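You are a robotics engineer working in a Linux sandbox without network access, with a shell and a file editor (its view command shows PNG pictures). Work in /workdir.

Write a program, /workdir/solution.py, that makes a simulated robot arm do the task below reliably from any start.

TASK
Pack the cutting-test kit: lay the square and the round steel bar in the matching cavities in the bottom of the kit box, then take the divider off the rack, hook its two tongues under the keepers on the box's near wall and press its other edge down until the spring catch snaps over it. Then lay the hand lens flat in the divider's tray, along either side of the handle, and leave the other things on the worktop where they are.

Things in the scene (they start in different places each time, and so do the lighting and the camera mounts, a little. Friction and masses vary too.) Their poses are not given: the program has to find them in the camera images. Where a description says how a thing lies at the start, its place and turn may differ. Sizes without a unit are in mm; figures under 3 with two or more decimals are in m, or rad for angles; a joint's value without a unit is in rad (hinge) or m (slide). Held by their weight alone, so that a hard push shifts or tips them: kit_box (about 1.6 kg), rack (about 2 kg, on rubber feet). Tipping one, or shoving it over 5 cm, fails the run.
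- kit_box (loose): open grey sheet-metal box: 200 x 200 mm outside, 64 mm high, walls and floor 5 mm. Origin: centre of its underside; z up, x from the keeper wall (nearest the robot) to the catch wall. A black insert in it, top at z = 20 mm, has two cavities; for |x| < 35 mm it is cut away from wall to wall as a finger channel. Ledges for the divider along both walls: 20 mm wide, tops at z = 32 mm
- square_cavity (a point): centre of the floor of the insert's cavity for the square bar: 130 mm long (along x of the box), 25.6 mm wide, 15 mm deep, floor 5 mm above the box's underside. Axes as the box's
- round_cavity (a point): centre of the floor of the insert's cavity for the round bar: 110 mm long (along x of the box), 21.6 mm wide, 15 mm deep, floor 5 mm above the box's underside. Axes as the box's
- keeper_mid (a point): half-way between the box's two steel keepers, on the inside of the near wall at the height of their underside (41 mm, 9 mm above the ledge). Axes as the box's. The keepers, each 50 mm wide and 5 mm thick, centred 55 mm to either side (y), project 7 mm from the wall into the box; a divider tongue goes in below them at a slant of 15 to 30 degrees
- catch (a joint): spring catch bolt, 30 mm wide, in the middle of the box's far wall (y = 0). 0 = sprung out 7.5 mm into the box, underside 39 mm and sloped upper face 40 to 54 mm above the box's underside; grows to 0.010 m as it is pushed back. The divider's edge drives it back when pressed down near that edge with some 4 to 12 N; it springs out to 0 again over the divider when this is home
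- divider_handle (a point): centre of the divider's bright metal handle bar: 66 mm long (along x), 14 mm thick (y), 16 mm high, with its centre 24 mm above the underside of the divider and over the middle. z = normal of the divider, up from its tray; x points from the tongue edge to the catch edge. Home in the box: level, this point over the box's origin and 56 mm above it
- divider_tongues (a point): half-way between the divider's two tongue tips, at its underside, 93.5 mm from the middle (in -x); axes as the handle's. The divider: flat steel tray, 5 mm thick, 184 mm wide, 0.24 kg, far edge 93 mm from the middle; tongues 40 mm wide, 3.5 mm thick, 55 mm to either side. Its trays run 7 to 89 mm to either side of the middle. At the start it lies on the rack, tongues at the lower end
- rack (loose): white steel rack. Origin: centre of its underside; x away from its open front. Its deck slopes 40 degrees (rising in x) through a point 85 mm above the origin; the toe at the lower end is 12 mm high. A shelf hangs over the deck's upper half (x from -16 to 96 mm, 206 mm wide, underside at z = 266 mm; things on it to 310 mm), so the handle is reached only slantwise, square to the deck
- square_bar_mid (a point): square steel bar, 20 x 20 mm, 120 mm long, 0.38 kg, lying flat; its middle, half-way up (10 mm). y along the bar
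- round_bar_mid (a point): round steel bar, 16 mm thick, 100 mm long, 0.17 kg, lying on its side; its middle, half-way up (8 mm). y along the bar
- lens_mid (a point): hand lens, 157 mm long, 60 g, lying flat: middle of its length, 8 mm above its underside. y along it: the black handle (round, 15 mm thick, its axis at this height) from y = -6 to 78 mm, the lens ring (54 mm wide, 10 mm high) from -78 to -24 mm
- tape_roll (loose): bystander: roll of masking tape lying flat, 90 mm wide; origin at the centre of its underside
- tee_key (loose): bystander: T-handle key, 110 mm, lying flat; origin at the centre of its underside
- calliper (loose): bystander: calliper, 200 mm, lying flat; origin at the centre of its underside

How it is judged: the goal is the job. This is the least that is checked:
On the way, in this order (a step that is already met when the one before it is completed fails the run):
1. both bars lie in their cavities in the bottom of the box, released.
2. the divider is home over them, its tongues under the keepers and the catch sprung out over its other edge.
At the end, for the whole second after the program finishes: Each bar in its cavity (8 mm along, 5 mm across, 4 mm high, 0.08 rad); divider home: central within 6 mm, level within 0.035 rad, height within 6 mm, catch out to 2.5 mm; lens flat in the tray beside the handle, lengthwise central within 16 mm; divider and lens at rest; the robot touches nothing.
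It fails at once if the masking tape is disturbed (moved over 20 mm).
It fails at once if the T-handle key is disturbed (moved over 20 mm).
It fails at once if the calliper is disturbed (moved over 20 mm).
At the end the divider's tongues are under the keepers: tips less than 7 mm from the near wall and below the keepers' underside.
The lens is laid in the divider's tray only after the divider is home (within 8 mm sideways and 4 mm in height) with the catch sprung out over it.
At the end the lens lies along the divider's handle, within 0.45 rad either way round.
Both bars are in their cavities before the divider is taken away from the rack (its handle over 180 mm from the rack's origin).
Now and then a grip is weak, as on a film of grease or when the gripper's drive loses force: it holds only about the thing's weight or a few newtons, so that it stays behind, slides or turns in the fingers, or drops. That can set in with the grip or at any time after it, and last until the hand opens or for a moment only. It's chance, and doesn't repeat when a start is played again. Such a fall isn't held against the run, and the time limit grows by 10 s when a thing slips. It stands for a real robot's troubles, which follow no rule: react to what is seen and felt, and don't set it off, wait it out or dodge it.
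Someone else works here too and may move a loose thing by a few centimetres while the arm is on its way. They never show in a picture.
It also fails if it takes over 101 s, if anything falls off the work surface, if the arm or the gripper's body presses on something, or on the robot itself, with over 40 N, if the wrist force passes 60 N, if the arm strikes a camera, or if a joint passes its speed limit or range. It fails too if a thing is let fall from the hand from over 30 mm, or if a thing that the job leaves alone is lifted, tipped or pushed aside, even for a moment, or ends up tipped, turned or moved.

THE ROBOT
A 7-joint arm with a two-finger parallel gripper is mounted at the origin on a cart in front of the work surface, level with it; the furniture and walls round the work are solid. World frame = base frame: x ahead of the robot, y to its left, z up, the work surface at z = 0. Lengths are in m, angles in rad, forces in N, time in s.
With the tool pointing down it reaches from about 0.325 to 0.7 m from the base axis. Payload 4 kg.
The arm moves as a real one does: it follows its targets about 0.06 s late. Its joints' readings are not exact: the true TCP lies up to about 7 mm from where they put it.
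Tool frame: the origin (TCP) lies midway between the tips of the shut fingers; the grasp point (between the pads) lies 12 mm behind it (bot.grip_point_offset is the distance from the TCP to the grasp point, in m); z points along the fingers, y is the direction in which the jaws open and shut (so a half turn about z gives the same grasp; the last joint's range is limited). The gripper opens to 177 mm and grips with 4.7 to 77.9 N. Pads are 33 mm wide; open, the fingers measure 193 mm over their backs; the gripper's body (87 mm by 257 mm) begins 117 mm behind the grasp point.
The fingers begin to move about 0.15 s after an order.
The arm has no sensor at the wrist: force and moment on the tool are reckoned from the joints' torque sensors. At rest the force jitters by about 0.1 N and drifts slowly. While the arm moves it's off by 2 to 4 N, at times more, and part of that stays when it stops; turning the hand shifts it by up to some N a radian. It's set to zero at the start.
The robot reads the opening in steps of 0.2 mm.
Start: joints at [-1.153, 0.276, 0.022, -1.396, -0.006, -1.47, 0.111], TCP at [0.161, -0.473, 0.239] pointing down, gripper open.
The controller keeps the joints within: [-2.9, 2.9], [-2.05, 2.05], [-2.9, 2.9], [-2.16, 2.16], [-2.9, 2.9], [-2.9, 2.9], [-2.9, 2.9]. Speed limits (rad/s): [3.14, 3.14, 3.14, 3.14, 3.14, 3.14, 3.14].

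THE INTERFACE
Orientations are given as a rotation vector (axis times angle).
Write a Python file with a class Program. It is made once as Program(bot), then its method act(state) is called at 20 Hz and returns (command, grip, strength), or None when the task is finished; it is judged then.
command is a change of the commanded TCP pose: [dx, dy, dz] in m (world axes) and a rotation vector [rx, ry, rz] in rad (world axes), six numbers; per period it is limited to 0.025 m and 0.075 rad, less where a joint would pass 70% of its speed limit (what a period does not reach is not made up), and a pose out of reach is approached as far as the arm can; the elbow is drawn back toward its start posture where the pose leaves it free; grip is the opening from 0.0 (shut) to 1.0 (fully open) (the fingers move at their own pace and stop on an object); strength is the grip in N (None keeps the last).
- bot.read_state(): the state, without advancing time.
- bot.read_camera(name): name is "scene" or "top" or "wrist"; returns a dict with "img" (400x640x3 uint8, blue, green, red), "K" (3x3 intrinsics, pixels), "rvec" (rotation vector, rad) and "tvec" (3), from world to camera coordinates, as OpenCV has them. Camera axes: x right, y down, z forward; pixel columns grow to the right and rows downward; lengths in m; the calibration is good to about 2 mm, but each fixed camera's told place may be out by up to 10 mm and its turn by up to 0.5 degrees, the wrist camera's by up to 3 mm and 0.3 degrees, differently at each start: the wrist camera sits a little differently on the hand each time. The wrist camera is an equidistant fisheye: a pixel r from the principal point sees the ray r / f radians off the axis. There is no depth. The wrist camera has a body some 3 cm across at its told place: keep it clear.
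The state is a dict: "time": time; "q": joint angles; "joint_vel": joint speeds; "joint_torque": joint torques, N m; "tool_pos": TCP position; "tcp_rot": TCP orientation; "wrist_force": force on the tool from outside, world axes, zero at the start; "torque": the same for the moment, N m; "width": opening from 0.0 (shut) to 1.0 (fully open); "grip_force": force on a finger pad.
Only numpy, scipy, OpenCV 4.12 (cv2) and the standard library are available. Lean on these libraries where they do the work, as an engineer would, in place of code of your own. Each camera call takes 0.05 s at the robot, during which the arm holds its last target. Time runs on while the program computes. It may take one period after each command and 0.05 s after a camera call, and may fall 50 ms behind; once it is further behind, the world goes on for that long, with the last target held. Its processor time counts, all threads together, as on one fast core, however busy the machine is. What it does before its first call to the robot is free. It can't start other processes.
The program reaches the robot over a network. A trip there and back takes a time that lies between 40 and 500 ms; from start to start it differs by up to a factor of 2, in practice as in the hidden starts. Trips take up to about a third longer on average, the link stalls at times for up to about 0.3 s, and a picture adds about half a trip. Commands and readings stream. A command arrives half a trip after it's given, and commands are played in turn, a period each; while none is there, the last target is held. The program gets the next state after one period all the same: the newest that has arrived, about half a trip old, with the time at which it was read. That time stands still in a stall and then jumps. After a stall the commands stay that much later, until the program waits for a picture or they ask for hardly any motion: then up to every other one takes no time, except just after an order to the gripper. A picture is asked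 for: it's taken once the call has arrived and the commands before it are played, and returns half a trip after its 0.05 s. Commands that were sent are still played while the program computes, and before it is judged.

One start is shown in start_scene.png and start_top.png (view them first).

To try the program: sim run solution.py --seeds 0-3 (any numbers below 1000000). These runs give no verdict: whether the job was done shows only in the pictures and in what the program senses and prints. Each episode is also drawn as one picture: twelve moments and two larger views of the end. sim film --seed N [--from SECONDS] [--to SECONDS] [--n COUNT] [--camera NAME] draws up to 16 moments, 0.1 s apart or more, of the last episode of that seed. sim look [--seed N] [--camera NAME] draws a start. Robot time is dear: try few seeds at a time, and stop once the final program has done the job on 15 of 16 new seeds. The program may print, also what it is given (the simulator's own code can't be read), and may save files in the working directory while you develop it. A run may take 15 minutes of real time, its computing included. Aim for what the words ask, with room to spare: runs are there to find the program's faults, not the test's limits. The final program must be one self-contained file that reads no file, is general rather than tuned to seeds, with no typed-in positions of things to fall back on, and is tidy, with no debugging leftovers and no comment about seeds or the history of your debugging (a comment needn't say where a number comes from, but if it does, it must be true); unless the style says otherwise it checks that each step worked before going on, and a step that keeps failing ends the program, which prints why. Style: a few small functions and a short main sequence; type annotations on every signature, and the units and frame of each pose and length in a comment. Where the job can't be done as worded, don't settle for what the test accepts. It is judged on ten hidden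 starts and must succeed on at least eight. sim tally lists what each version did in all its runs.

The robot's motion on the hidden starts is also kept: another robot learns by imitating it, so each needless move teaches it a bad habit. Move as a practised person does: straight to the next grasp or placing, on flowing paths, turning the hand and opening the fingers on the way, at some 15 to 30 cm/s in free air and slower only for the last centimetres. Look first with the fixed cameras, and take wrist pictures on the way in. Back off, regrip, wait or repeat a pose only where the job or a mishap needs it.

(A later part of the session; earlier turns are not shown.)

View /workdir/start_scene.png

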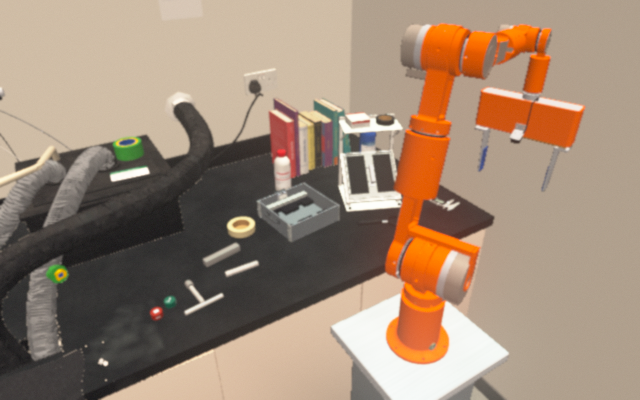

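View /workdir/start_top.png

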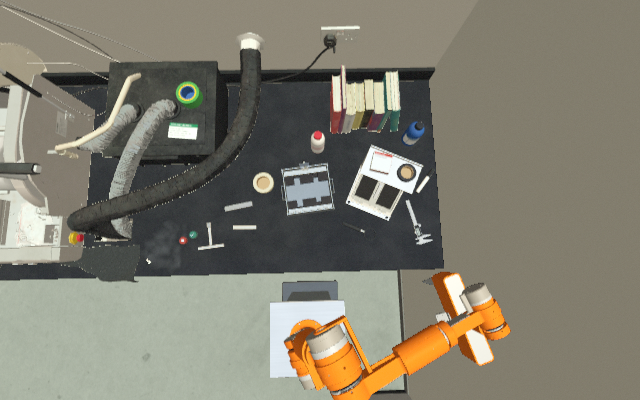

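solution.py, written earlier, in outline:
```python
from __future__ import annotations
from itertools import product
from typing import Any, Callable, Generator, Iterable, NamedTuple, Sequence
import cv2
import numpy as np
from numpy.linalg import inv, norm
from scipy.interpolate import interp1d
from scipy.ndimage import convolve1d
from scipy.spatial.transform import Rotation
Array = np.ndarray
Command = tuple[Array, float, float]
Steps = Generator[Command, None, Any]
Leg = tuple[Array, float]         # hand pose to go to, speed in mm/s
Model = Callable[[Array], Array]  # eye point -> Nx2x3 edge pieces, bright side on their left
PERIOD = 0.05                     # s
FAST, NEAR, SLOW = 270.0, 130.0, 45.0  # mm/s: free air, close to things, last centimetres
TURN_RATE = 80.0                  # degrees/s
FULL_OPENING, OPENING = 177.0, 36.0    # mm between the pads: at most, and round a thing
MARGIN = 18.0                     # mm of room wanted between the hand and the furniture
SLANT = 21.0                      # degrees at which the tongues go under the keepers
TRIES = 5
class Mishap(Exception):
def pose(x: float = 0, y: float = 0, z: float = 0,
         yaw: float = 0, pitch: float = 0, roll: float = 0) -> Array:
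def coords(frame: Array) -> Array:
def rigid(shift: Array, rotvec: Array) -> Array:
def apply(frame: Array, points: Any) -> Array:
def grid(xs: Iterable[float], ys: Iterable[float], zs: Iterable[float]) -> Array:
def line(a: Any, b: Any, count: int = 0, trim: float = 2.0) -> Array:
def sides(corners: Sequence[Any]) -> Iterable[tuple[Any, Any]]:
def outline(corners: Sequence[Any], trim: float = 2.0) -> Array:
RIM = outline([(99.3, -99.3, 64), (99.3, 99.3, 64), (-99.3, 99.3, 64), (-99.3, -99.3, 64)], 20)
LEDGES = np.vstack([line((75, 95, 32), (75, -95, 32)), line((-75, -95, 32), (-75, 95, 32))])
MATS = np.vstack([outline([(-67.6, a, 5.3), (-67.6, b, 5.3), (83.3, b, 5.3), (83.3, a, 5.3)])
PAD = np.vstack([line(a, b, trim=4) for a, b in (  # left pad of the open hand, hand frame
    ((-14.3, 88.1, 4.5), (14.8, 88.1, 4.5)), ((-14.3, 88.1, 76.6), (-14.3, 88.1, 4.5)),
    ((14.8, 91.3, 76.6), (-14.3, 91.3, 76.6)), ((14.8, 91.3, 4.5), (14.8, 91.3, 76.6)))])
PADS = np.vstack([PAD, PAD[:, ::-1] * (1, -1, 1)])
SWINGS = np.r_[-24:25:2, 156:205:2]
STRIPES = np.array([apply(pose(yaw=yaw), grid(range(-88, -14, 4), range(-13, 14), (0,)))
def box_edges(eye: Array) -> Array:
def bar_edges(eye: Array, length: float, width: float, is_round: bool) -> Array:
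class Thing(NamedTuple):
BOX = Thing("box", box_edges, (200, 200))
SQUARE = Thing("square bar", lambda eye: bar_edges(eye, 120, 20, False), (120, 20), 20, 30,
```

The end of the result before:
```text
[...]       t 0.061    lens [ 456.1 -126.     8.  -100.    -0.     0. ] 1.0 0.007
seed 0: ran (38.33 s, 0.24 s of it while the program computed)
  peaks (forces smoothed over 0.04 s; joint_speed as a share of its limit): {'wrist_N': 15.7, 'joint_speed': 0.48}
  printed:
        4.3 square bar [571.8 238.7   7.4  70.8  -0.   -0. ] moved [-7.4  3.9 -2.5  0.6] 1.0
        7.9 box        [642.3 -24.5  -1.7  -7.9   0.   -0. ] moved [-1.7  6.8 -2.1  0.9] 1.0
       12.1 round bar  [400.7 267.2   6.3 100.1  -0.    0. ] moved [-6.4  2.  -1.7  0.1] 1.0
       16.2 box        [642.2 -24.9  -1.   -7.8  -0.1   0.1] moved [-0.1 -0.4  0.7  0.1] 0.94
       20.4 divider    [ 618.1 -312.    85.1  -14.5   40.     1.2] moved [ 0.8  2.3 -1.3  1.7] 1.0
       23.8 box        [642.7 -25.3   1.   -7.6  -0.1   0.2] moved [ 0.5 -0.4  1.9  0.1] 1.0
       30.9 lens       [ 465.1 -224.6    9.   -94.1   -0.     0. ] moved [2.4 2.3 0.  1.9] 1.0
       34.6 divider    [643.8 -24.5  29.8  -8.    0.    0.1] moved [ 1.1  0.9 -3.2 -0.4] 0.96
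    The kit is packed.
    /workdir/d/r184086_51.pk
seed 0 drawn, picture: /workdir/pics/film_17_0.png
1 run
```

```bash
cd /workdir; cat > sh.py <<'E'
import sys,pickle,cv2,numpy as np
np.set_printoptions(precision=1,suppress=True,linewidth=200)
d=pickle.load(open(sys.argv[1],'rb'))
if len(sys.argv)==2:
    I=[]
    for n,c,st,w in d['pics'][2:]:
        im=c['img'].copy(); cv2.putText(im,f"{st['time']:.1f}",(5,390),0,.8,(255,255,255),2); I.append(im)
    I+= [0*I[0]]*(-len(I)%3)
    cv2.imwrite('v.png',np.vstack([np.hstack(I[i:i+3]) for i in range(0,len(I),3)]))
else:
    from solution import *
    for st,t,o,l in d['log'][::int(sys.argv[4]) if len(sys.argv)>4 else 1]:
        if float(sys.argv[2])<=st['time']<=float(sys.argv[3]):
            h=coords(rigid(1000*st['tool_pos'],st['tcp_rot'])@pose(roll=180))
            print(f"{st['time']:.2f}",t,h-t,st['wrist_force'],f"{st['width']*177:.1f} {st['grip_force']:.0f} q4 {st['q'][3]:.2f} q6 {st['q'][5]:.2f}",o,l)
E
python3 sh.py d/r184086_51.pk; python3 sh.py d/r184086_51.pk 7.5 10;  python3 sh.py d/r184086_51.pk 20 29
```

View /workdir/v.png

```text
7.50 [649.4  10.9  95.   -8.6  -0.1  -0. ] [-3.8 17.4  0.3  4.8  0.1  0.2] [-3.3 -2.1 -3.6] 19.8 30 q4 -1.15 q6 -1.31 0.0 square bar
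7.55 [649.6  10.4  95.   -8.8  -0.1  -0. ] [-1.8 10.1  0.2  2.7  0.1  0.1] [-5.  -1.1 -4.6] 19.8 30 q4 -1.14 q6 -1.31 0.0 square bar
7.60 [649.6  10.3  95.   -8.8  -0.1  -0. ] [-0.4  6.2  0.   1.2  0.1  0.2] [-2.9 -1.6 -5.3] 19.8 30 q4 -1.13 q6 -1.31 0.0 square bar
7.65 [649.6  10.3  95.   -8.8  -0.1  -0. ] [ 0.4  4.1 -0.1  0.4  0.1  0.2] [-3.8 -0.9 -4.8] 19.8 30 q4 -1.13 q6 -1.31 0.0 square bar
7.70 [649.6  10.3  94.9  -8.8  -0.1  -0. ] [0.5 2.6 0.1 0.  0.1 0.2] [-4.1  0.3 -5.4] 19.8 30 q4 -1.13 q6 -1.31 0.0 square bar
7.92 [649.5  10.4  94.3  -8.8  -0.1  -0. ] [ 0.5  1.5  0.5 -0.1  0.   0.1] [-3.3  0.9 -5.2] 19.8 30 q4 -1.13 q6 -1.31 0.0 square bar
7.97 [649.5  10.6  92.9  -8.7  -0.1  -0. ] [ 0.7  1.   2.  -0.1  0.   0.1] [-4.1 -0.2 -4.9] 19.8 30 q4 -1.13 q6 -1.31 0.0 square bar
8.02 [649.3  11.   90.3  -8.7  -0.1  -0. ] [ 0.8  0.4  4.5 -0.2  0.   0.1] [-4.1 -0.2 -4.3] 19.8 30 q4 -1.13 q6 -1.31 0.0 square bar
8.07 [649.1  11.6  86.5  -8.6  -0.1  -0. ] [ 1.2 -0.3  8.2 -0.2  0.   0.1] [-3.8  0.2 -4.5] 19.8 30 q4 -1.13 q6 -1.31 0.0 square bar
8.12 [648.9  12.4  81.5  -8.5  -0.1  -0. ] [ 1.6 -1.2 12.9 -0.2  0.   0.1] [-3.8  0.1 -3.4] 19.8 30 q4 -1.13 q6 -1.31 0.0 square bar
8.17 [648.6  13.3  75.6  -8.4  -0.1  -0. ] [ 2.  -2.1 17.1 -0.3  0.1  0. ] [-4.6 -0.8 -3.8] 19.8 30 q4 -1.14 q6 -1.31 0.0 square bar
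8.22 [648.2  14.3  69.3  -8.3  -0.1  -0. ] [ 2.1 -2.8 20.6 -0.4  0.1  0. ] [-6.1 -0.8 -2.5] 19.8 30 q4 -1.14 q6 -1.30 0.0 square bar
8.27 [648.   15.2  62.9  -8.1  -0.1  -0. ] [ 2.3 -3.1 22.7 -0.4  0.1  0.1] [-5.5 -0.9 -3.1] 19.8 30 q4 -1.15 q6 -1.29 0.0 square bar
8.32 [647.7  16.   56.5  -8.   -0.1  -0. ] [ 2.  -3.2 23.4 -0.4  0.1  0.1] [-4.8 -1.1 -2.8] 19.8 30 q4 -1.16 q6 -1.28 0.0 square bar
8.37 [647.5  16.5  50.1  -8.   -0.1  -0. ] [ 1.5 -3.1 23.3 -0.4  0.1  0. ] [-4.2 -1.9 -4.8] 19.8 30 q4 -1.17 q6 -1.26 0.0 square bar
8.42 [647.4  16.9  43.8  -7.9  -0.1  -0. ] [ 1.1 -3.  22.8 -0.4  0.   0. ] [-6.2 -1.7 -3.6] 19.8 30 q4 -1.18 q6 -1.25 0.0 square bar
8.47 [647.3  17.1  37.8  -7.9  -0.1  -0. ] [ 0.7 -2.6 22.  -0.3 -0.   0. ] [-3.4 -1.8 -5.1] 19.8 30 q4 -1.20 q6 -1.23 0.0 square bar
8.52 [647.3  17.2  32.5  -7.9  -0.1  -0. ] [ 0.5 -2.1 20.7 -0.2 -0.   0. ] [-5.6 -2.8 -3.8] 19.8 30 q4 -1.21 q6 -1.22 0.0 square bar
8.57 [647.3  17.2  28.   -7.9  -0.1  -0. ] [ 0.3 -1.4 18.7 -0.2 -0.   0. ] [-4.5 -1.5 -3.9] 19.8 30 q4 -1.22 q6 -1.20 0.0 square bar
8.62 [647.3  17.2  24.2  -7.9  -0.1  -0. ] [ 0.1 -0.9 16.2 -0.1 -0.   0. ] [-5.1 -2.7 -4.8] 19.8 30 q4 -1.22 q6 -1.19 0.0 square bar
8.67 [647.3  17.2  21.2  -7.9  -0.1  -0. ] [-0.  -0.3 13.5 -0.  -0.   0. ] [-6.2 -0.3 -5.7] 19.8 30 q4 -1.23 q6 -1.18 0.0 square bar
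8.72 [647.3  17.2  18.7  -7.9  -0.1  -0. ] [-0.1  0.1 11.   0.  -0.  -0. ] [-3.8 -1.8 -4.7] 19.8 30 q4 -1.24 q6 -1.17 0.0 square bar
8.77 [647.3  17.2  16.4  -7.9  -0.1  -0. ] [-0.1  0.6  9.1  0.1 -0.  -0. ] [-4.2 -1.7 -5.5] 19.8 30 q4 -1.24 q6 -1.16 0.0 square bar
8.82 [647.3  17.2  14.2  -7.9  -0.1  -0. ] [-0.1  1.2  8.   0.1 -0.  -0. ] [-6.   0.6 -4.8] 19.8 30 q4 -1.25 q6 -1.15 0.0 square bar
8.87 [647.3  17.2  12.   -7.9  -0.1  -0. ] [ 0.   1.5  7.5  0.1 -0.   0. ] [-5.  -0.5 -4.2] 19.8 30 q4 -1.25 q6 -1.15 0.0 square bar
8.92 [647.3  17.2  10.1  -7.9  -0.1  -0. ] [ 0.1  1.8  7.2  0.2  0.  -0. ] [-5.1 -1.6 -3.5] 19.8 30 q4 -1.25 q6 -1.14 0.0 square bar
8.97 [647.3  17.2   8.5  -7.9  -0.1  -0. ] [0.2 2.1 6.6 0.2 0.  0. ] [-5.9 -3.  -3.8] 19.8 30 q4 -1.26 q6 -1.14 0.0 square bar
9.02 [647.3  17.2   7.3  -7.9  -0.1  -0. ] [ 0.2  2.1  5.6  0.2  0.  -0. ] [-7.2 -2.4 -4.7] 19.8 30 q4 -1.26 q6 -1.13 0.0 square bar
9.07 [647.3  17.2   6.6  -7.9  -0.1  -0. ] [ 0.2  2.1  4.3  0.2  0.  -0. ] [-6.5 -3.1 -3.8] 19.8 30 q4 -1.26 q6 -1.13 0.0 square bar
9.12 [647.3  17.2   6.2  -7.9  -0.1  -0. ] [0.1 2.  2.9 0.2 0.  0. ] [-5.5 -1.7 -4.2] 19.8 30 q4 -1.26 q6 -1.12 0.0 square bar
9.17 [647.3  17.2   6.1  -7.9  -0.1  -0. ] [ 0.1  1.6  1.6  0.1 -0.   0. ] [-4.6 -0.3 -4.1] 19.8 30 q4 -1.26 q6 -1.12 0.0 square bar
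9.22 [647.3  17.2   6.1  -7.9  -0.1  -0. ] [ 0.1  1.1  0.6  0.1 -0.  -0. ] [-5.3 -1.4 -3.5] 19.8 30 q4 -1.27 q6 -1.12 0.0 square bar
9.27 [647.3  17.2   6.1  -7.9  -0.1  -0. ] [ 0.1  0.7  0.1  0.1 -0.  -0. ] [-5.4 -0.6 -2. ] 19.8 30 q4 -1.27 q6 -1.12 36.0 None
9.32 [647.3  17.2   6.1  -7.9  -0.1  -0. ] [ 0.1  0.4 -0.1  0.   0.  -0. ] [-4.9 -0.5 -2.3] 19.8 30 q4 -1.27 q6 -1.12 36.0 None
9.37 [647.3  17.2   6.1  -7.9  -0.1  -0. ] [ 0.2  0.1 -0.3  0.   0.  -0. ] [-3.5 -0.1 -3.6] 19.8 30 q4 -1.27 q6 -1.12 36.0 None
9.42 [647.3  17.2   6.1  -7.9  -0.1  -0. ] [ 0.1 -0.1 -0.5  0.  -0.  -0. ] [-4.7 -1.1 -4.2] 19.8 30 q4 -1.27 q6 -1.12 36.0 None
9.47 [647.3  17.2   6.1  -7.9  -0.1  -0. ] [ 0.  -0.2 -0.7 -0.  -0.  -0. ] [-4.6 -1.2 -4.3] 19.8 30 q4 -1.27 q6 -1.12 36.0 None
9.52 [647.3  17.2   6.1  -7.9  -0.1  -0. ] [ 0.  -0.2 -0.7  0.  -0.  -0. ] [-4.7 -1.4 -1.6] 21.3 0 q4 -1.27 q6 -1.12 36.0 None
9.57 [647.3  17.2   6.1  -7.9  -0.1  -0. ] [ 0.4 -0.5 -0.5  0.   0.  -0. ] [-4.7 -1.5 -0.4] 27.9 0 q4 -1.27 q6 -1.12 36.0 None
9.62 [647.3  17.2   6.3  -7.9  -0.1  -0. ] [ 0.3 -0.4 -1.1 -0.  -0.  -0. ] [-5.6 -1.9 -0.7] 33.2 0 q4 -1.27 q6 -1.12 36.0 None
9.83 [647.3  17.2   7.5  -7.9  -0.1  -0. ] [-0.  -0.3 -2.7 -0.  -0.1 -0. ] [-4.6 -2.9 -0.1] 36.0 0 q4 -1.27 q6 -1.12 36.0 None
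9.88 [647.3  17.2  10.5  -7.9  -0.1  -0. ] [-0.1 -0.3 -5.7 -0.  -0.1 -0. ] [-4.8 -3.2  0. ] 36.0 0 q4 -1.27 q6 -1.12 36.0 None
9.93 [647.3  17.2  15.9  -7.9  -0.1  -0. ] [ -0.1  -0.2 -11.2   0.   -0.1  -0. ] [-5.1 -3.2  0.8] 36.0 0 q4 -1.27 q6 -1.12 36.0 None
9.98 [647.3  17.2  24.   -7.9  -0.1  -0. ] [  0.1  -0.  -19.    0.   -0.1  -0. ] [-5.1 -3.8 -0.4] 36.0 0 q4 -1.27 q6 -1.12 36.0 None
20.03 [ 562.9 -301.8  152.   -16.1   39.8    2.6] [-7.4 17.3 -0.7  1.4 -2.7 -1. ] [-5.6 -0.5 -2. ] 36.0 0 q4 -1.90 q6 -0.45 36.0 None
20.08 [ 563.2 -302.6  152.2  -16.1   39.9    2.6] [-5.6  9.   1.4  1.1 -1.6 -0.9] [-4.4  1.  -4.7] 36.0 0 q4 -1.90 q6 -0.44 36.0 None
20.13 [ 563.3 -302.8  152.3  -16.1   39.9    2.6] [-4.8  1.9  2.8  0.7 -0.7 -0.8] [-3.6 -0.4 -3. ] 36.0 0 q4 -1.90 q6 -0.43 36.0 None
20.18 [ 563.3 -302.8  152.3  -16.1   39.9    2.6] [-4.2 -2.6  3.6  0.6 -0.2 -0.9] [-4.  -2.4 -3.2] 36.0 0 q4 -1.90 q6 -0.42 36.0 None
20.23 [ 563.4 -302.8  152.2  -16.1   39.9    2.6] [-3.3 -3.5  4.   0.6  0.1 -0.8] [-4.8 -1.9 -4.2] 36.0 0 q4 -1.90 q6 -0.42 36.0 None
20.45 [ 563.7 -302.8  151.7  -16.1   39.9    2.6] [2.7 5.1 2.5 0.  0.2 0.4] [-0.7  1.2 -4.1] 36.0 0 q4 -1.90 q6 -0.42 36.0 None
20.50 [ 564.6 -302.9  150.6  -16.    39.9    2.6] [ 1.   3.7  3.1 -0.2  0.1  0.4] [-2.3 -1.1 -3.4] 36.0 0 q4 -1.90 q6 -0.42 36.0 None
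20.55 [ 566.3 -303.1  148.6  -15.9   39.9    2.5] [-1.3  2.4  4.7 -0.4  0.1  0.5] [-1.7 -1.4 -3.4] 36.0 0 q4 -1.90 q6 -0.42 36.0 None
20.60 [ 568.7 -303.3  145.6  -15.8   39.9    2.3] [-4.   1.9  7.1 -0.6  0.1  0.6] [-3.   0.  -2.2] 36.0 0 q4 -1.90 q6 -0.41 36.0 None
20.65 [ 571.9 -303.7  141.7  -15.6   39.9    2.1] [-6.8  1.9 10.1 -0.7  0.   0.7] [-2.1 -0.6 -3.3] 36.0 0 q4 -1.90 q6 -0.41 36.0 None
20.70 [ 575.6 -304.1  137.1  -15.3   40.     1.9] [-9.7  1.6 12.9 -0.8 -0.   0.7] [-3.2  0.  -2.2] 36.0 0 q4 -1.90 q6 -0.41 36.0 None
20.75 [ 579.6 -304.5  132.2  -15.1   40.     1.7] [-12.2   1.4  14.9  -0.9  -0.    0.7] [-5.2 -0.6 -0.1] 36.0 0 q4 -1.90 q6 -0.40 36.0 None
20.80 [ 583.7 -305.1  127.1  -14.9   40.     1.5] [-14.2   1.4  15.8  -0.9  -0.1   0.8] [-5.7 -1.6 -2.6] 36.0 0 q4 -1.90 q6 -0.39 36.0 None
20.85 [ 587.8 -305.7  122.1  -14.7   40.     1.4] [-15.3   2.2  15.7  -0.9  -0.2   0.7] [-3.6 -1.1 -1.6] 36.0 0 q4 -1.90 q6 -0.38 36.0 None
20.90 [ 591.8 -306.3  117.2  -14.6   40.     1.3] [-16.    3.   14.9  -0.8  -0.3   0.7] [-5.4 -0.6 -4.8] 36.0 0 q4 -1.90 q6 -0.37 36.0 None
20.95 [ 595.6 -307.   112.6  -14.5   40.     1.2] [-15.6   3.3  14.5  -0.6  -0.3   0.6] [-3.2 -0.2 -2.2] 36.0 0 q4 -1.89 q6 -0.35 36.0 None
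21.00 [ 599.1 -307.8  108.3  -14.5   40.     1.2] [-14.6   3.3  14.   -0.4  -0.2   0.4] [-3.7  0.3 -2.1] 36.0 0 q4 -1.89 q6 -0.34 36.0 None
21.05 [ 602.  -308.4  104.7  -14.5   40.     1.2] [-13.1   3.2  13.   -0.2  -0.2   0.2] [-5.8 -1.7 -2.9] 36.0 0 q4 -1.89 q6 -0.33 36.0 None
21.10 [ 604.4 -308.9  101.8  -14.5   40.     1.2] [-11.3   3.1  11.4  -0.1  -0.1   0.1] [-3.7  0.1 -2.9] 36.0 0 q4 -1.88 q6 -0.32 36.0 None
21.15 [ 606.4 -309.4   99.4  -14.5   40.     1.2] [-9.3  2.9  9.5 -0.  -0.1  0.1] [-3.3 -1.1 -1.8] 36.0 0 q4 -1.88 q6 -0.31 36.0 None
21.20 [ 607.9 -309.7   97.6  -14.5   40.     1.2] [-7.4  2.7  7.6  0.  -0.1  0.1] [-4.7 -0.4 -1.6] 36.0 0 q4 -1.88 q6 -0.30 36.0 None
21.25 [ 609.1 -310.    96.1  -14.5   40.     1.2] [-5.8  2.3  6.   0.  -0.1  0. ] [-3.4 -1.  -2. ] 36.0 0 q4 -1.87 q6 -0.30 36.0 None
21.30 [ 610.  -310.2   95.   -14.5   40.     1.2] [-4.4  1.9  4.6  0.  -0.1  0. ] [-6.4  1.1 -4. ] 36.0 0 q4 -1.87 q6 -0.29 36.0 None
21.35 [ 610.6 -310.3   94.3  -14.5   40.     1.2] [-3.3  1.4  3.4  0.  -0.   0. ] [-3.7 -1.4 -0.8] 36.0 0 q4 -1.87 q6 -0.29 36.0 None
21.40 [ 611.  -310.4   93.8  -14.5   40.     1.2] [-2.3  0.9  2.4  0.  -0.   0. ] [-2.4 -0.4 -2.3] 36.0 0 q4 -1.87 q6 -0.28 36.0 None
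21.45 [ 611.1 -310.4   93.6  -14.5   40.     1.2] [-1.4  0.6  1.5 -0.  -0.   0. ] [-4.5  1.6 -4.3] 36.0 0 q4 -1.86 q6 -0.28 36.0 None
21.50 [ 611.2 -310.4   93.5  -14.5   40.     1.2] [-0.7  0.4  0.8 -0.   0.   0. ] [-3.4  0.6 -4. ] 36.0 0 q4 -1.86 q6 -0.28 36.0 None
21.55 [ 611.2 -310.5   93.5  -14.5   40.     1.2] [-0.2  0.3  0.2 -0.   0.   0. ] [-3.2  0.4 -4.3] 36.0 0 q4 -1.86 q6 -0.28 36.0 None
21.60 [ 611.2 -310.5   93.5  -14.5   40.     1.2] [ 0.2  0.3 -0.  -0.1  0.   0.1] [-2.8 -0.5 -4.6] 36.0 0 q4 -1.86 q6 -0.27 0.0 None
21.65 [ 611.2 -310.5   93.5  -14.5   40.     1.2] [ 0.3  0.2 -0.  -0.1  0.   0.1] [-3.2 -0.1 -4.8] 36.0 0 q4 -1.86 q6 -0.27 0.0 None
21.70 [ 611.2 -310.5   93.5  -14.5   40.     1.2] [ 0.4 -0.   0.1 -0.1  0.   0. ] [-3.4 -0.4 -4.6] 36.0 0 q4 -1.86 q6 -0.27 0.0 None
21.75 [ 611.2 -310.5   93.5  -14.5   40.     1.2] [ 0.5 -0.1  0.1 -0.   0.   0. ] [-3.   0.9 -4.6] 36.0 0 q4 -1.86 q6 -0.27 0.0 None
21.80 [ 611.2 -310.5   93.5  -14.5   40.     1.2] [ 0.6 -0.2  0.1 -0.   0.1  0. ] [-2.7  0.7 -4. ] 36.0 0 q4 -1.86 q6 -0.27 0.0 None
21.85 [ 611.2 -310.5   93.5  -14.5   40.     1.2] [ 0.7 -0.3  0.1 -0.   0.1  0. ] [-2.7  0.5 -3.7] 34.5 0 q4 -1.86 q6 -0.27 0.0 None
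21.90 [ 611.2 -310.5   93.5  -14.5   40.     1.2] [ 0.8 -0.4  0.2 -0.   0.1  0. ] [-2.9 -0.1 -3.3] 27.9 0 q4 -1.86 q6 -0.27 0.0 None
21.95 [ 611.2 -310.5   93.5  -14.5   40.     1.2] [ 0.9 -0.5  0.2 -0.   0.1 -0. ] [-3.4  0.1 -3.4] 19.1 0 q4 -1.86 q6 -0.27 0.0 None
22.00 [ 611.1 -310.4   93.6  -14.5   40.     1.2] [ 1.1 -0.4  0.2  0.   0.1 -0. ] [-6.2  0.5 -1.5] 13.8 70 q4 -1.86 q6 -0.27 0.0 divider
22.05 [ 610.8 -310.4   94.1  -14.5   40.     1.2] [ 1.5 -0.5 -0.3  0.   0.1 -0. ] [-7.1  2.2  0.4] 13.8 70 q4 -1.86 q6 -0.27 0.0 divider
22.10 [ 609.8 -310.1   95.2  -14.5   40.     1.2] [ 2.5 -0.7 -1.5  0.   0.1 -0. ] [-7.6  2.2  1. ] 13.8 70 q4 -1.86 q6 -0.27 0.0 divider
22.15 [ 607.9 -309.7   97.6  -14.5   40.     1.2] [ 4.4 -1.2 -3.9  0.   0.   0. ] [-7.8  2.6  2.6] 13.8 70 q4 -1.86 q6 -0.27 0.0 divider
22.20 [ 604.7 -309.   101.5  -14.5   40.     1.2] [ 7.6 -1.9 -7.8  0.   0.1 -0. ] [-5.   1.3  0. ] 13.8 70 q4 -1.86 q6 -0.27 0.0 divider
22.25 [ 600.1 -307.8  107.2  -14.5   40.     1.2] [ 11.7  -3.1 -13.    0.    0.1  -0. ] [-2.7 -1.  -3.7] 13.8 70 q4 -1.87 q6 -0.27 0.0 divider
22.30 [ 594.7 -305.6  114.1  -14.4   39.9    1.2] [ 16.   -4.9 -18.6  -0.    0.2  -0.1] [ 1.1 -2.5 -5. ] 13.8 70 q4 -1.87 q6 -0.27 0.0 divider
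22.35 [ 589.5 -302.   121.6  -14.4   39.7    1.2] [ 19.1  -6.9 -23.1  -0.1   0.4   0. ] [ 0.5 -1.6 -4.2] 13.8 70 q4 -1.87 q6 -0.28 0.0 divider
22.40 [ 585.3 -296.4  128.8  -14.2   39.3    1.1] [ 19.5 -10.7 -25.5  -0.1   0.7   0.1] [ 0.   0.1 -4.7] 13.8 70 q4 -1.88 q6 -0.29 0.0 divider
22.45 [ 582.7 -288.5  135.2  -14.    38.7    1.1] [ 15.1 -16.8 -26.9   0.3   1.1  -0.2] [-2.9  0.2 -6.1] 13.8 70 q4 -1.88 q6 -0.30 0.0 divider
22.50 [ 582.  -278.6  140.4  -13.7   37.9    1.1] [  8.6 -26.  -25.7  -0.2   1.7  -0.2] [-2.1 -0.4 -6.8] 13.8 70 q4 -1.89 q6 -0.32 0.0 divider
22.55 [ 582.8 -267.   144.7  -13.4   36.9    1. ] [  0.7 -37.3 -22.1  -0.8   2.4  -0.3] [-3.7 -2.4 -7.6] 13.8 70 q4 -1.89 q6 -0.34 0.0 divider
22.60 [ 584.4 -254.6  148.4  -13.    35.9    0.9] [ -5.8 -46.5 -18.3  -1.4   3.   -0.3] [-5.  -4.3 -5. ] 13.8 70 q4 -1.89 q6 -0.36 0.0 divider
22.65 [ 586.4 -241.7  151.9  -12.6   34.8    0.9] [-10.3 -49.2 -17.   -1.8   3.3  -0.1] [-4.4 -2.8 -5.6] 13.8 70 q4 -1.89 q6 -0.38 0.0 divider
22.70 [ 588.5 -228.8  155.1  -12.2   33.6    0.8] [-13.1 -49.6 -16.9  -1.9   3.3   0.2] [-3.  -1.8 -7.7] 13.8 70 q4 -1.89 q6 -0.40 0.0 divider
22.75 [ 590.5 -216.   157.8  -11.9   32.5    0.8] [-13.7 -49.7 -15.8  -2.    3.4   0.2] [-4.  -0.5 -5.6] 13.8 70 q4 -1.88 q6 -0.43 0.0 divider
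22.80 [ 592.6 -203.1  159.5  -11.5   31.4    0.7] [-12.8 -48.6 -13.8  -1.8   3.5   0.3] [-4.3  0.2 -5.5] 13.8 70 q4 -1.87 q6 -0.45 0.0 divider
22.85 [ 594.7 -190.2  159.9  -11.1   30.3    0.6] [-11.  -45.7 -11.   -1.6   3.5   0.3] [-3.7 -1.9 -6.4] 13.8 70 q4 -1.86 q6 -0.48 0.0 divider
22.90 [ 596.7 -177.3  159.   -10.7   29.2    0.6] [ -9.8 -42.6  -7.1  -1.3   3.5   0.4] [-3.   1.6 -4.8] 13.8 70 q4 -1.84 q6 -0.51 0.0 divider
22.95 [ 598.8 -164.5  156.8  -10.3   28.1    0.5] [ -9.7 -42.8  -2.4  -1.1   3.5   0.2] [-3.8 -1.9 -4.5] 13.8 70 q4 -1.83 q6 -0.53 0.0 divider
23.00 [ 600.8 -151.6  153.8   -9.9   27.     0.5] [ -9.9 -43.4   3.1  -1.1   3.6   0.2] [-5.8 -2.8 -2.7] 13.8 70 q4 -1.82 q6 -0.56 0.0 divider
23.05 [ 602.9 -138.7  150.4   -9.5   25.9    0.4] [ -9.3 -43.8   7.7  -1.1   3.8   0.2] [-5.2 -1.9 -3.2] 13.8 70 q4 -1.80 q6 -0.58 0.0 divider
23.10 [ 604.9 -126.   146.9   -9.2   24.8    0.3] [ -9.2 -43.7  10.2  -1.2   3.8   0.2] [-4.5 -0.3 -4.3] 13.8 70 q4 -1.79 q6 -0.61 0.0 divider
23.15 [ 606.9 -113.9  143.5   -8.8   23.7    0.3] [ -9.6 -43.6  11.   -1.3   3.7   0.3] [-4.9  0.  -6.6] 13.8 70 q4 -1.78 q6 -0.63 0.0 divider
23.20 [ 608.6 -103.1  140.6   -8.5   22.8    0.2] [ -9.9 -42.8  10.7  -1.4   3.5   0.2] [-6.1 -0.7 -3.2] 13.8 70 q4 -1.77 q6 -0.65 0.0 divider
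23.25 [610.  -94.4 138.1  -8.2  22.    0.2] [ -9.5 -39.7   9.6  -1.4   3.2   0.2] [-4.8 -2.7 -5.7] 13.8 70 q4 -1.76 q6 -0.67 0.0 divider
23.30 [611.  -88.1 136.4  -8.   21.5   0.2] [ -8.6 -33.9   7.8  -1.2   2.6   0.2] [-2.9 -1.1 -3.8] 13.8 70 q4 -1.74 q6 -0.69 0.0 divider
23.35 [611.6 -84.2 135.4  -7.9  21.2   0.1] [ -7.2 -25.6   5.7  -0.9   2.    0.2] [-4.8 -1.1 -5.1] 13.8 70 q4 -1.73 q6 -0.71 0.0 divider
23.40 [611.9 -82.4 134.8  -7.8  21.    0.1] [ -5.5 -16.5   3.4  -0.6   1.3   0.2] [-2.7  0.7 -5.5] 13.8 70 q4 -1.72 q6 -0.72 0.0 divider
23.45 [612.  -81.7 134.7  -7.8  20.9   0.1] [-4.4 -9.4  1.5 -0.3  0.7  0.1] [-5.4  1.2 -5.1] 13.8 70 q4 -1.71 q6 -0.74 0.0 divider
23.50 [612.  -81.6 134.6  -7.8  20.9   0.1] [-3.3 -4.5  0.2 -0.2  0.3  0.1] [-5.1 -0.7 -5.8] 13.8 70 q4 -1.70 q6 -0.74 0.0 divider
23.55 [612.  -81.6 134.6  -7.8  20.9   0.1] [-2.3 -1.7 -0.3 -0.1  0.1  0.1] [-3.3 -1.2 -4.8] 13.8 70 q4 -1.70 q6 -0.75 0.0 divider
23.60 [612.1 -81.5 134.6  -7.8  20.9   0.1] [-1.7 -0.9 -0.4 -0.  -0.   0. ] [-3.2 -3.4 -6.5] 13.8 70 q4 -1.70 q6 -0.75 0.0 divider
23.82 [612.4 -81.  134.5  -7.8  20.9   0.1] [-0.9 -1.  -0.  -0.  -0.  -0. ] [-4.9 -3.  -5.8] 13.8 70 q4 -1.69 q6 -0.75 0.0 divider
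23.87 [613.1 -79.8 134.2  -7.8  20.9   0.2] [-1.5 -2.1  0.2 -0.  -0.  -0. ] [-5.1 -3.2 -5.9] 13.8 70 q4 -1.69 q6 -0.75 0.0 divider
23.92 [614.4 -77.7 133.8  -7.8  20.9   0.2] [-2.7 -4.1  0.6 -0.   0.  -0.1] [-5.  -2.5 -6.3] 13.8 70 q4 -1.69 q6 -0.75 0.0 divider
23.97 [616.4 -74.4 133.1  -7.8  20.9   0.2] [-4.4 -7.1  1.3 -0.   0.  -0.1] [-6.  -2.  -7.3] 13.8 70 q4 -1.69 q6 -0.75 0.0 divider
24.02 [619.  -70.1 132.1  -7.8  20.9   0.3] [ -6.5 -11.    2.1  -0.1   0.   -0.1] [-4.4 -2.3 -6.9] 13.8 70 q4 -1.69 q6 -0.75 0.0 divider
24.07 [622.  -65.1 131.1  -7.8  20.9   0.3] [ -8.7 -15.5   2.8  -0.2   0.   -0.2] [-3.7 -2.5 -7.3] 13.8 70 q4 -1.69 q6 -0.75 0.0 divider
24.12 [625.3 -59.8 129.9  -7.8  20.9   0.4] [-10.7 -20.    3.3  -0.4  -0.   -0.3] [-4.6 -3.  -3.8] 13.8 70 q4 -1.69 q6 -0.75 0.0 divider
24.17 [628.6 -54.3 128.7  -7.7  20.9   0.5] [-11.8 -21.5   3.6  -0.4  -0.   -0.3] [-5.1 -3.  -4.2] 13.8 70 q4 -1.68 q6 -0.75 0.0 divider
24.22 [631.9 -48.9 127.5  -7.7  20.9   0.5] [-12.2 -21.2   3.6  -0.3  -0.1  -0.2] [-3.4 -1.2 -4.3] 13.8 70 q4 -1.68 q6 -0.75 0.0 divider
24.27 [635.2 -43.5 126.3  -7.7  20.9   0.6] [-12.3 -20.7   3.6  -0.2  -0.1  -0.2] [-5.1 -2.7 -5.8] 13.8 70 q4 -1.67 q6 -0.75 0.0 divider
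24.32 [638.3 -38.4 125.   -7.7  20.8   0.7] [-12.1 -19.6   3.7  -0.2  -0.1  -0.2] [-6.  -2.1 -3.6] 13.8 70 q4 -1.67 q6 -0.75 0.0 divider
24.37 [640.9 -34.  123.3  -7.7  20.8   0.7] [-11.5 -18.1   4.1  -0.1  -0.1  -0.2] [-4.2 -2.8 -3.4] 13.8 70 q4 -1.66 q6 -0.75 0.0 divider
24.42 [643.1 -30.5 121.3  -7.7  20.8   0.7] [-10.  -15.8   4.9  -0.1  -0.1  -0.2] [-5.2 -2.  -4. ] 13.8 70 q4 -1.66 q6 -0.75 0.0 divider
24.47 [644.5 -28.1 118.8  -7.7  20.8   0.8] [ -8.  -12.5   6.3  -0.   -0.1  -0.2] [-6.  -0.4 -5. ] 13.8 70 q4 -1.65 q6 -0.75 0.0 divider
24.52 [645.4 -26.7 115.9  -7.7  20.8   0.8] [-5.7 -8.3  7.8  0.1 -0.  -0.1] [-4.4 -1.1 -4.5] 13.8 70 q4 -1.64 q6 -0.75 0.0 divider
24.57 [645.7 -26.1 112.7  -7.7  20.8   0.8] [-3.5 -3.4  9.3  0.2 -0.  -0.1] [-3.3  1.1 -2.9] 13.8 70 q4 -1.64 q6 -0.75 0.0 divider
24.62 [645.9 -25.9 109.3  -7.7  20.8   0.8] [-1.6 -0.1 10.5  0.2  0.   0. ] [-3.8  0.2 -4.5] 13.8 70 q4 -1.64 q6 -0.74 0.0 divider
24.67 [645.9 -25.8 105.8  -7.7  20.8   0.8] [-0.4  1.1 11.5  0.2  0.   0. ] [-7.2 -0.2 -5. ] 13.8 70 q4 -1.64 q6 -0.74 0.0 divider
24.72 [645.9 -25.8 102.3  -7.7  20.8   0.8] [ 1.7  1.5 13.2  0.2  0.2  0. ] [-6.6 -1.3 -4.4] 13.8 70 q4 -1.64 q6 -0.73 0.0 divider
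24.77 [645.9 -25.8  98.8  -7.7  20.8   0.8] [ 3.   1.4 14.3  0.1  0.3  0. ] [-4.8 -0.3 -4.3] 13.8 70 q4 -1.64 q6 -0.72 0.0 divider
24.82 [645.9 -25.8  95.4  -7.7  20.8   0.8] [ 2.5  1.3 13.9  0.1  0.2  0. ] [-3.8 -1.4 -5.2] 13.8 70 q4 -1.65 q6 -0.71 0.0 divider
24.87 [645.9 -25.8  92.2  -7.7  20.8   0.8] [ 1.7  1.2 12.9  0.1  0.1  0. ] [-5.8 -0.5 -5.2] 13.8 70 q4 -1.65 q6 -0.71 0.0 divider
24.92 [645.8 -25.8  89.2  -7.7  20.8   0.8] [ 1.3  1.1 12.   0.1  0.1 -0. ] [-4.6 -1.6 -4.6] 13.8 70 q4 -1.66 q6 -0.70 0.0 divider
24.97 [645.8 -25.8  86.5  -7.7  20.8   0.8] [ 1.1  1.1 11.1  0.1  0.1 -0. ] [-3.7 -2.  -4.7] 13.8 70 q4 -1.67 q6 -0.69 0.0 divider
25.02 [645.8 -25.7  84.1  -7.7  20.8   0.8] [ 1.   1.1 10.1  0.1  0.1 -0. ] [-3.4 -2.5 -5. ] 13.8 70 q4 -1.67 q6 -0.68 0.0 divider
25.07 [645.5 -25.7  82.   -7.7  20.8   0.8] [ 1.   1.1  8.9  0.1  0.  -0. ] [-4.6 -0.6 -5.6] 13.8 70 q4 -1.67 q6 -0.67 0.0 divider
25.12 [644.9 -25.6  80.3  -7.7  20.8   0.8] [ 1.5  0.9  7.6  0.1  0.  -0. ] [-3.6 -0.6 -4.9] 13.8 70 q4 -1.68 q6 -0.67 0.0 divider
25.17 [644.  -25.5  79.   -7.7  20.8   0.8] [ 2.3  0.5  6.2  0.1  0.  -0. ] [-4.3 -0.7 -5.1] 13.8 70 q4 -1.68 q6 -0.66 0.0 divider
25.22 [642.5 -25.3  78.2  -7.7  20.8   0.8] [ 3.5  0.2  4.7  0.1  0.  -0. ] [-5.6 -0.7 -4.7] 13.8 70 q4 -1.69 q6 -0.65 0.0 divider
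25.27 [640.8 -25.1  77.8  -7.7  20.8   0.8] [ 4.8 -0.   3.2  0.1  0.  -0. ] [-4.3 -2.2 -5.2] 13.8 70 q4 -1.69 q6 -0.65 0.0 divider
25.32 [639.  -24.8  77.6  -7.7  20.8   0.8] [ 5.9 -0.3  1.8  0.1  0.  -0. ] [-4.9  0.5 -3.9] 13.8 70 q4 -1.69 q6 -0.64 0.0 divider
25.37 [637.3 -24.6  77.6  -7.7  20.8   0.8] [ 6.4 -0.6  0.3  0.1 -0.  -0. ] [-3.  -1.4 -3.6] 13.8 70 q4 -1.70 q6 -0.64 0.0 divider
25.42 [636.  -24.4  77.6  -7.7  20.8   0.8] [ 5.8 -0.9 -1.6  0.  -0.1 -0. ] [-2.3 -0.7 -3.5] 13.8 70 q4 -1.70 q6 -0.64 0.0 divider
25.47 [635.1 -24.3  77.6  -7.7  20.8   0.8] [ 4.1 -1.3 -3.2  0.  -0.3 -0.1] [-5.  -1.3 -5.1] 13.8 70 q4 -1.71 q6 -0.63 0.0 divider
25.52 [634.7 -24.2  77.6  -7.7  20.8   0.8] [ 2.8 -1.5 -3.1 -0.  -0.3 -0.1] [-5.5 -1.3 -3.2] 13.8 70 q4 -1.72 q6 -0.63 0.0 divider
25.57 [634.5 -24.2  77.6  -7.7  20.8   0.8] [ 1.7 -1.5 -2.7 -0.1 -0.2 -0.1] [-4.4 -2.3 -4.9] 13.8 70 q4 -1.72 q6 -0.63 0.0 divider
25.62 [634.4 -24.2  77.6  -7.7  20.8   0.8] [ 0.7 -1.4 -2.2 -0.1 -0.2 -0.1] [-3.6 -1.3 -4.4] 13.8 70 q4 -1.72 q6 -0.63 0.0 divider
25.67 [634.5 -24.2  77.5  -7.7  20.8   0.8] [ 0.2 -1.  -1.7 -0.  -0.1 -0. ] [-3.8 -1.3 -4.3] 13.8 70 q4 -1.72 q6 -0.63 0.0 divider
25.72 [634.5 -24.2  77.3  -7.7  20.7   0.8] [-0.1 -0.7 -1.1 -0.   0.  -0. ] [-4.9 -1.1 -2.6] 13.8 70 q4 -1.73 q6 -0.63 0.0 divider
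25.77 [634.7 -24.2  76.9  -7.7  20.4   0.8] [-0.3 -0.4 -0.3 -0.   0.4 -0. ] [-4.6 -1.1 -2.4] 13.8 70 q4 -1.73 q6 -0.63 0.0 divider
25.82 [635.1 -24.3  76.1  -7.7  19.9   0.8] [-0.5 -0.2  0.7 -0.   0.9 -0. ] [-4.7 -1.1 -3. ] 13.8 70 q4 -1.73 q6 -0.63 0.0 divider
25.87 [635.6 -24.3  74.8  -7.7  19.1   0.8] [-1.1 -0.   1.9  0.   1.7 -0. ] [-5.1 -0.8 -3.6] 13.8 70 q4 -1.73 q6 -0.63 0.0 divider
25.92 [636.2 -24.4  73.2  -7.7  18.1   0.8] [-2.6 -0.   3.6  0.   2.5 -0.1] [-4.3 -1.2 -4.8] 13.8 70 q4 -1.72 q6 -0.63 0.0 divider
25.97 [637.  -24.5  71.3  -7.7  16.9   0.8] [-2.9  0.2  6.1  0.   3.4 -0. ] [-3.2 -2.7 -4.1] 13.8 70 q4 -1.72 q6 -0.64 0.0 divider
26.02 [637.8 -24.6  69.2  -7.6  15.6   0.8] [-3.2  0.4  7.3  0.1  4.  -0.1] [-3.8 -0.1 -5.4] 13.8 70 q4 -1.70 q6 -0.66 0.0 divider
26.07 [638.6 -24.7  67.1  -7.6  14.3   0.8] [-3.5  0.5  8.1  0.1  4.4 -0.1] [-4.5 -0.8 -5.6] 13.8 70 q4 -1.68 q6 -0.69 0.0 divider
26.12 [639.3 -24.8  65.   -7.6  13.    0.8] [-3.4  0.6  8.5  0.1  4.7 -0.1] [-4.7 -2.2 -5.7] 13.8 70 q4 -1.66 q6 -0.72 0.0 divider
26.17 [640.  -24.9  62.9  -7.6  11.6   0.8] [-3.2  0.6  8.8  0.1  4.8 -0.1] [-5.4 -0.9 -6. ] 13.8 70 q4 -1.63 q6 -0.75 0.0 divider
26.22 [640.7 -25.   60.7  -7.6  10.3   0.8] [-2.7  0.5  9.1  0.1  4.9 -0.1] [-6.  -1.2 -6.4] 13.8 70 q4 -1.60 q6 -0.78 0.0 divider
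26.27 [641.3 -25.1  58.6  -7.6   8.9   0.8] [-2.3  0.4  9.3  0.1  5.  -0.1] [-5.2 -0.9 -6. ] 13.8 70 q4 -1.57 q6 -0.82 0.0 divider
26.32 [641.9 -25.1  56.4  -7.6   7.6   0.8] [-2.   0.4  9.4  0.1  5.  -0.1] [-6.5 -1.8 -3. ] 13.8 70 q4 -1.54 q6 -0.85 0.0 divider
26.37 [642.4 -25.2  54.2  -7.6   6.3   0.8] [-1.8  0.3  9.5  0.1  5.  -0.1] [-5.6 -1.9 -3.6] 13.8 70 q4 -1.51 q6 -0.89 0.0 divider
26.42 [642.8 -25.2  52.   -7.6   4.9   0.8] [-1.6  0.3  9.5  0.1  5.  -0.1] [-6.3 -2.2 -3. ] 13.8 70 q4 -1.48 q6 -0.93 0.0 divider
26.47 [643.2 -25.3  49.8  -7.6   3.6   0.8] [-1.3  0.3  9.5  0.1  5.  -0.1] [-3.7 -1.9 -3.8] 13.8 70 q4 -1.45 q6 -0.96 0.0 divider
26.52 [643.6 -25.3  47.8  -7.6   2.4   0.8] [-1.1  0.3  9.3  0.1  4.8 -0.1] [-4.4 -0.3 -3.2] 13.8 70 q4 -1.42 q6 -1.00 0.0 divider
26.57 [643.9 -25.4  45.9  -7.6   1.4   0.8] [-0.8  0.6  9.   0.1  4.5 -0. ] [-5.6 -1.7 -3.8] 13.8 70 q4 -1.39 q6 -1.03 0.0 divider
26.62 [644.1 -25.4  44.2  -7.6   0.5   0.8] [-0.6  0.9  8.4  0.   4.   0. ] [-6.2 -1.6 -4.4] 13.8 70 q4 -1.36 q6 -1.07 0.0 divider
26.67 [644.2 -25.4  42.8  -7.6  -0.1   0.8] [-1.   1.3  7.7 -0.   3.3  0.1] [-7.5  0.3 -1.3] 13.8 70 q4 -1.33 q6 -1.10 0.0 divider
26.72 [644.3 -25.4  41.5  -7.6  -0.4   0.8] [-0.9  1.3  6.8 -0.1  2.5  0.1] [-7.6 -1.2 -1.2] 13.8 70 q4 -1.30 q6 -1.13 0.0 divider
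26.77 [644.4 -25.4  40.5  -7.6  -0.7   0.8] [-0.7  1.2  6.1 -0.1  1.8  0.1] [-5.1 -1.4 -1.1] 13.8 70 q4 -1.28 q6 -1.16 0.0 divider
26.82 [644.4 -25.4  39.6  -7.6  -0.8   0.8] [-1.2  1.1  4.9 -0.1  1.2  0.1] [-8.  -1.6 -1.5] 13.8 70 q4 -1.26 q6 -1.17 0.0 divider
26.87 [644.4 -25.4  38.8  -7.6  -1.    0.8] [-1.1  0.7  3.9 -0.1  0.8  0.1] [-7.8 -1.4 -4.7] 13.8 70 q4 -1.25 q6 -1.19 0.0 divider
26.92 [644.4 -25.4  38.2  -7.6  -1.1   0.8] [ 0.6  0.2  3.7 -0.1  0.8  0.1] [-4.8  0.  -3.4] 13.8 70 q4 -1.24 q6 -1.19 0.0 divider
26.92 [644.4 -25.4  38.2  -7.6  -1.1   0.8] [ 0.6  0.2  3.7 -0.1  0.8  0.1] [-4.8  0.  -3.4] 13.8 70 q4 -1.24 q6 -1.19 0.0 divider
26.92 [644.4 -25.4  38.2  -7.6  -1.1   0.8] [ 0.6  0.2  3.7 -0.1  0.8  0.1] [-4.8  0.  -3.4] 13.8 70 q4 -1.24 q6 -1.19 0.0 divider
26.92 [644.4 -25.4  38.2  -7.6  -1.1   0.8] [ 0.6  0.2  3.7 -0.1  0.8  0.1] [-4.8  0.  -3.4] 13.8 70 q4 -1.24 q6 -1.19 0.0 divider
26.92 [644.4 -25.4  38.2  -7.6  -1.1   0.8] [ 0.6  0.2  3.7 -0.1  0.8  0.1] [-4.8  0.  -3.4] 13.8 70 q4 -1.24 q6 -1.19 0.0 divider
27.17 [644.4 -25.4  37.8  -7.6  -1.1   0.8] [ 0.5 -0.   3.8 -0.1  0.3  0. ] [-10.2   1.    6.5] 13.8 70 q4 -1.23 q6 -1.21 0.0 divider
27.22 [644.4 -25.4  37.6  -7.6  -1.2   0.8] [ 0.5 -0.   4.  -0.1  0.4  0. ] [-10.4   1.1   6.5] 13.8 70 q4 -1.23 q6 -1.21 0.0 divider
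27.27 [644.4 -25.4  37.5  -7.6  -1.2   0.8] [ 0.4 -0.   4.  -0.1  0.3  0. ] [-11.    1.    8.8] 13.8 70 q4 -1.23 q6 -1.21 0.0 divider
27.32 [644.4 -25.4  37.5  -7.6  -1.2   0.8] [ 0.5 -0.   4.1 -0.1  0.3  0. ] [-11.    0.8   8.1] 13.8 70 q4 -1.23 q6 -1.21 0.0 divider
27.37 [644.4 -25.4  37.5  -7.6  -1.2   0.8] [ 0.4 -0.   4.  -0.1  0.3  0. ] [-11.3   0.3   8.7] 13.8 70 q4 -1.23 q6 -1.21 0.0 divider
27.42 [644.4 -25.4  37.5  -7.6  -1.2   0.8] [ 0.5 -0.   4.1 -0.1  0.3  0. ] [-11.2   0.7   9.3] 13.8 70 q4 -1.23 q6 -1.21 0.0 divider
27.47 [644.4 -25.4  37.5  -7.6  -1.2   0.8] [ 0.5 -0.   4.1 -0.1  0.3 -0. ] [-11.7   0.5   9.6] 13.8 70 q4 -1.23 q6 -1.21 0.0 divider
27.52 [644.4 -25.4  37.5  -7.6  -1.2   0.8] [ 0.5  0.   4.  -0.1  0.3 -0. ] [-11.3   1.1  10. ] 13.8 70 q4 -1.23 q6 -1.21 0.0 divider
27.57 [644.6 -25.4  39.   -7.6  -1.1   0.8] [ 0.3  0.   2.3 -0.   0.1 -0. ] [-12.2   0.9  11. ] 13.8 70 q4 -1.23 q6 -1.21 0.0 divider
27.62 [644.8 -25.3  40.5  -7.6  -1.    0.8] [ 0.1  0.   0.8 -0.   0.  -0. ] [-13.    1.2  11. ] 13.8 70 q4 -1.23 q6 -1.21 0.0 divider
27.67 [644.9 -25.3  41.3  -7.7  -1.    0.8] [-0.  0. -0.  0. -0. -0.] [-13.2   1.   11.1] 13.8 70 q4 -1.23 q6 -1.21 0.0 divider
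27.72 [644.9 -25.3  41.3  -7.7  -1.    0.8] [-0.  0. -0.  0. -0. -0.] [-13.2   1.   11.1] 13.8 70 q4 -1.23 q6 -1.21 36.0 None
27.77 [644.9 -25.3  41.3  -7.7  -1.    0.8] [-0.  0. -0.  0. -0. -0.] [-13.6   0.8  11.4] 13.8 70 q4 -1.23 q6 -1.21 36.0 None
27.82 [644.9 -25.3  41.3  -7.7  -1.    0.8] [-0. -0. -0.  0. -0. -0.] [-13.9   0.8  11.6] 13.8 70 q4 -1.23 q6 -1.21 36.0 None
27.87 [644.9 -25.3  41.3  -7.7  -1.    0.8] [-0.  0. -0.  0. -0. -0.] [-13.9   1.   11.7] 13.8 70 q4 -1.23 q6 -1.21 36.0 None
27.92 [644.9 -25.3  41.3  -7.7  -1.    0.8] [-0. -0.  0. -0. -0. -0.] [-13.4   1.   11.6] 13.8 70 q4 -1.23 q6 -1.21 36.0 None
27.97 [644.9 -25.3  41.3  -7.7  -1.    0.8] [ 0.  -0.   0.1 -0.  -0.  -0. ] [-13.2  -0.1   9.8] 13.8 70 q4 -1.23 q6 -1.21 36.0 None
28.02 [644.9 -25.3  41.3  -7.7  -1.    0.8] [ 0.1  0.   0.2 -0.  -0.  -0.1] [-12.6  -0.    8.4] 13.8 70 q4 -1.23 q6 -1.21 36.0 None
28.07 [644.9 -25.3  41.3  -7.7  -1.    0.8] [ 0.1  0.   0.2 -0.  -0.  -0.1] [-12.5  -0.    8.8] 13.8 70 q4 -1.23 q6 -1.21 36.0 None
28.12 [644.9 -25.3  41.3  -7.7  -1.    0.8] [ 0.1  0.   0.2 -0.  -0.  -0.1] [-13.1   0.2   9.3] 13.8 70 q4 -1.23 q6 -1.21 36.0 None
28.17 [644.9 -25.3  41.3  -7.7  -1.    0.8] [ 0.8  0.2 -0.6  0.1  0.  -0. ] [-5.9 -0.  -2.8] 16.9 0 q4 -1.23 q6 -1.21 36.0 None
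28.22 [644.9 -25.3  41.3  -7.7  -1.    0.8] [ 2.2  0.5 -0.   0.1  0.2  0. ] [-5.7 -1.3 -0.7] 24.6 0 q4 -1.23 q6 -1.21 36.0 None
28.27 [644.9 -25.3  41.6  -7.7  -1.    0.8] [ 2.   0.6 -0.7  0.1  0.2 -0. ] [-6.3 -1.7 -0.7] 31.8 0 q4 -1.23 q6 -1.21 36.0 None
28.67 [644.9 -25.3  42.8  -7.7  -1.    0.8] [ 1.3  0.  -2.3  0.   0.1  0. ] [-2.7  0.4 -0.7] 36.0 0 q4 -1.23 q6 -1.21 36.0 None
28.72 [644.9 -25.3  45.7  -7.7  -1.    0.8] [ 0.9 -0.  -5.3  0.   0.   0. ] [-2.4  0.6 -1. ] 36.0 0 q4 -1.23 q6 -1.21 36.0 None
28.77 [644.7 -25.4  51.   -7.7  -1.    0.8] [  0.9   0.1 -10.3   0.    0.    0. ] [-3.1  0.8 -0.3] 36.0 0 q4 -1.23 q6 -1.21 36.0 None
28.82 [644.  -25.8  58.3  -7.9  -1.    0.8] [  1.1   0.5 -17.1   0.2  -0.    0. ] [-5.1  1.4 -2.5] 36.0 0 q4 -1.23 q6 -1.21 36.0 None
28.87 [641.9 -27.   66.8  -8.4  -1.    0.8] [  1.7   1.6 -24.3   0.8  -0.2  -0. ] [-5.5 -0.8 -0.5] 36.0 0 q4 -1.23 q6 -1.22 36.0 None
28.92 [638.  -29.2  75.1  -9.5  -0.9   0.8] [  4.2   3.9 -29.4   1.8  -0.4  -0. ] [-4.1 -0.6 -2.6] 36.0 0 q4 -1.23 q6 -1.22 36.0 None
28.97 [631.8 -32.7  82.1 -11.1  -0.9   0.8] [ 10.1   7.2 -30.1   3.3  -0.4  -0. ] [-5.4 -0.  -1.8] 36.0 0 q4 -1.22 q6 -1.24 36.0 None
```

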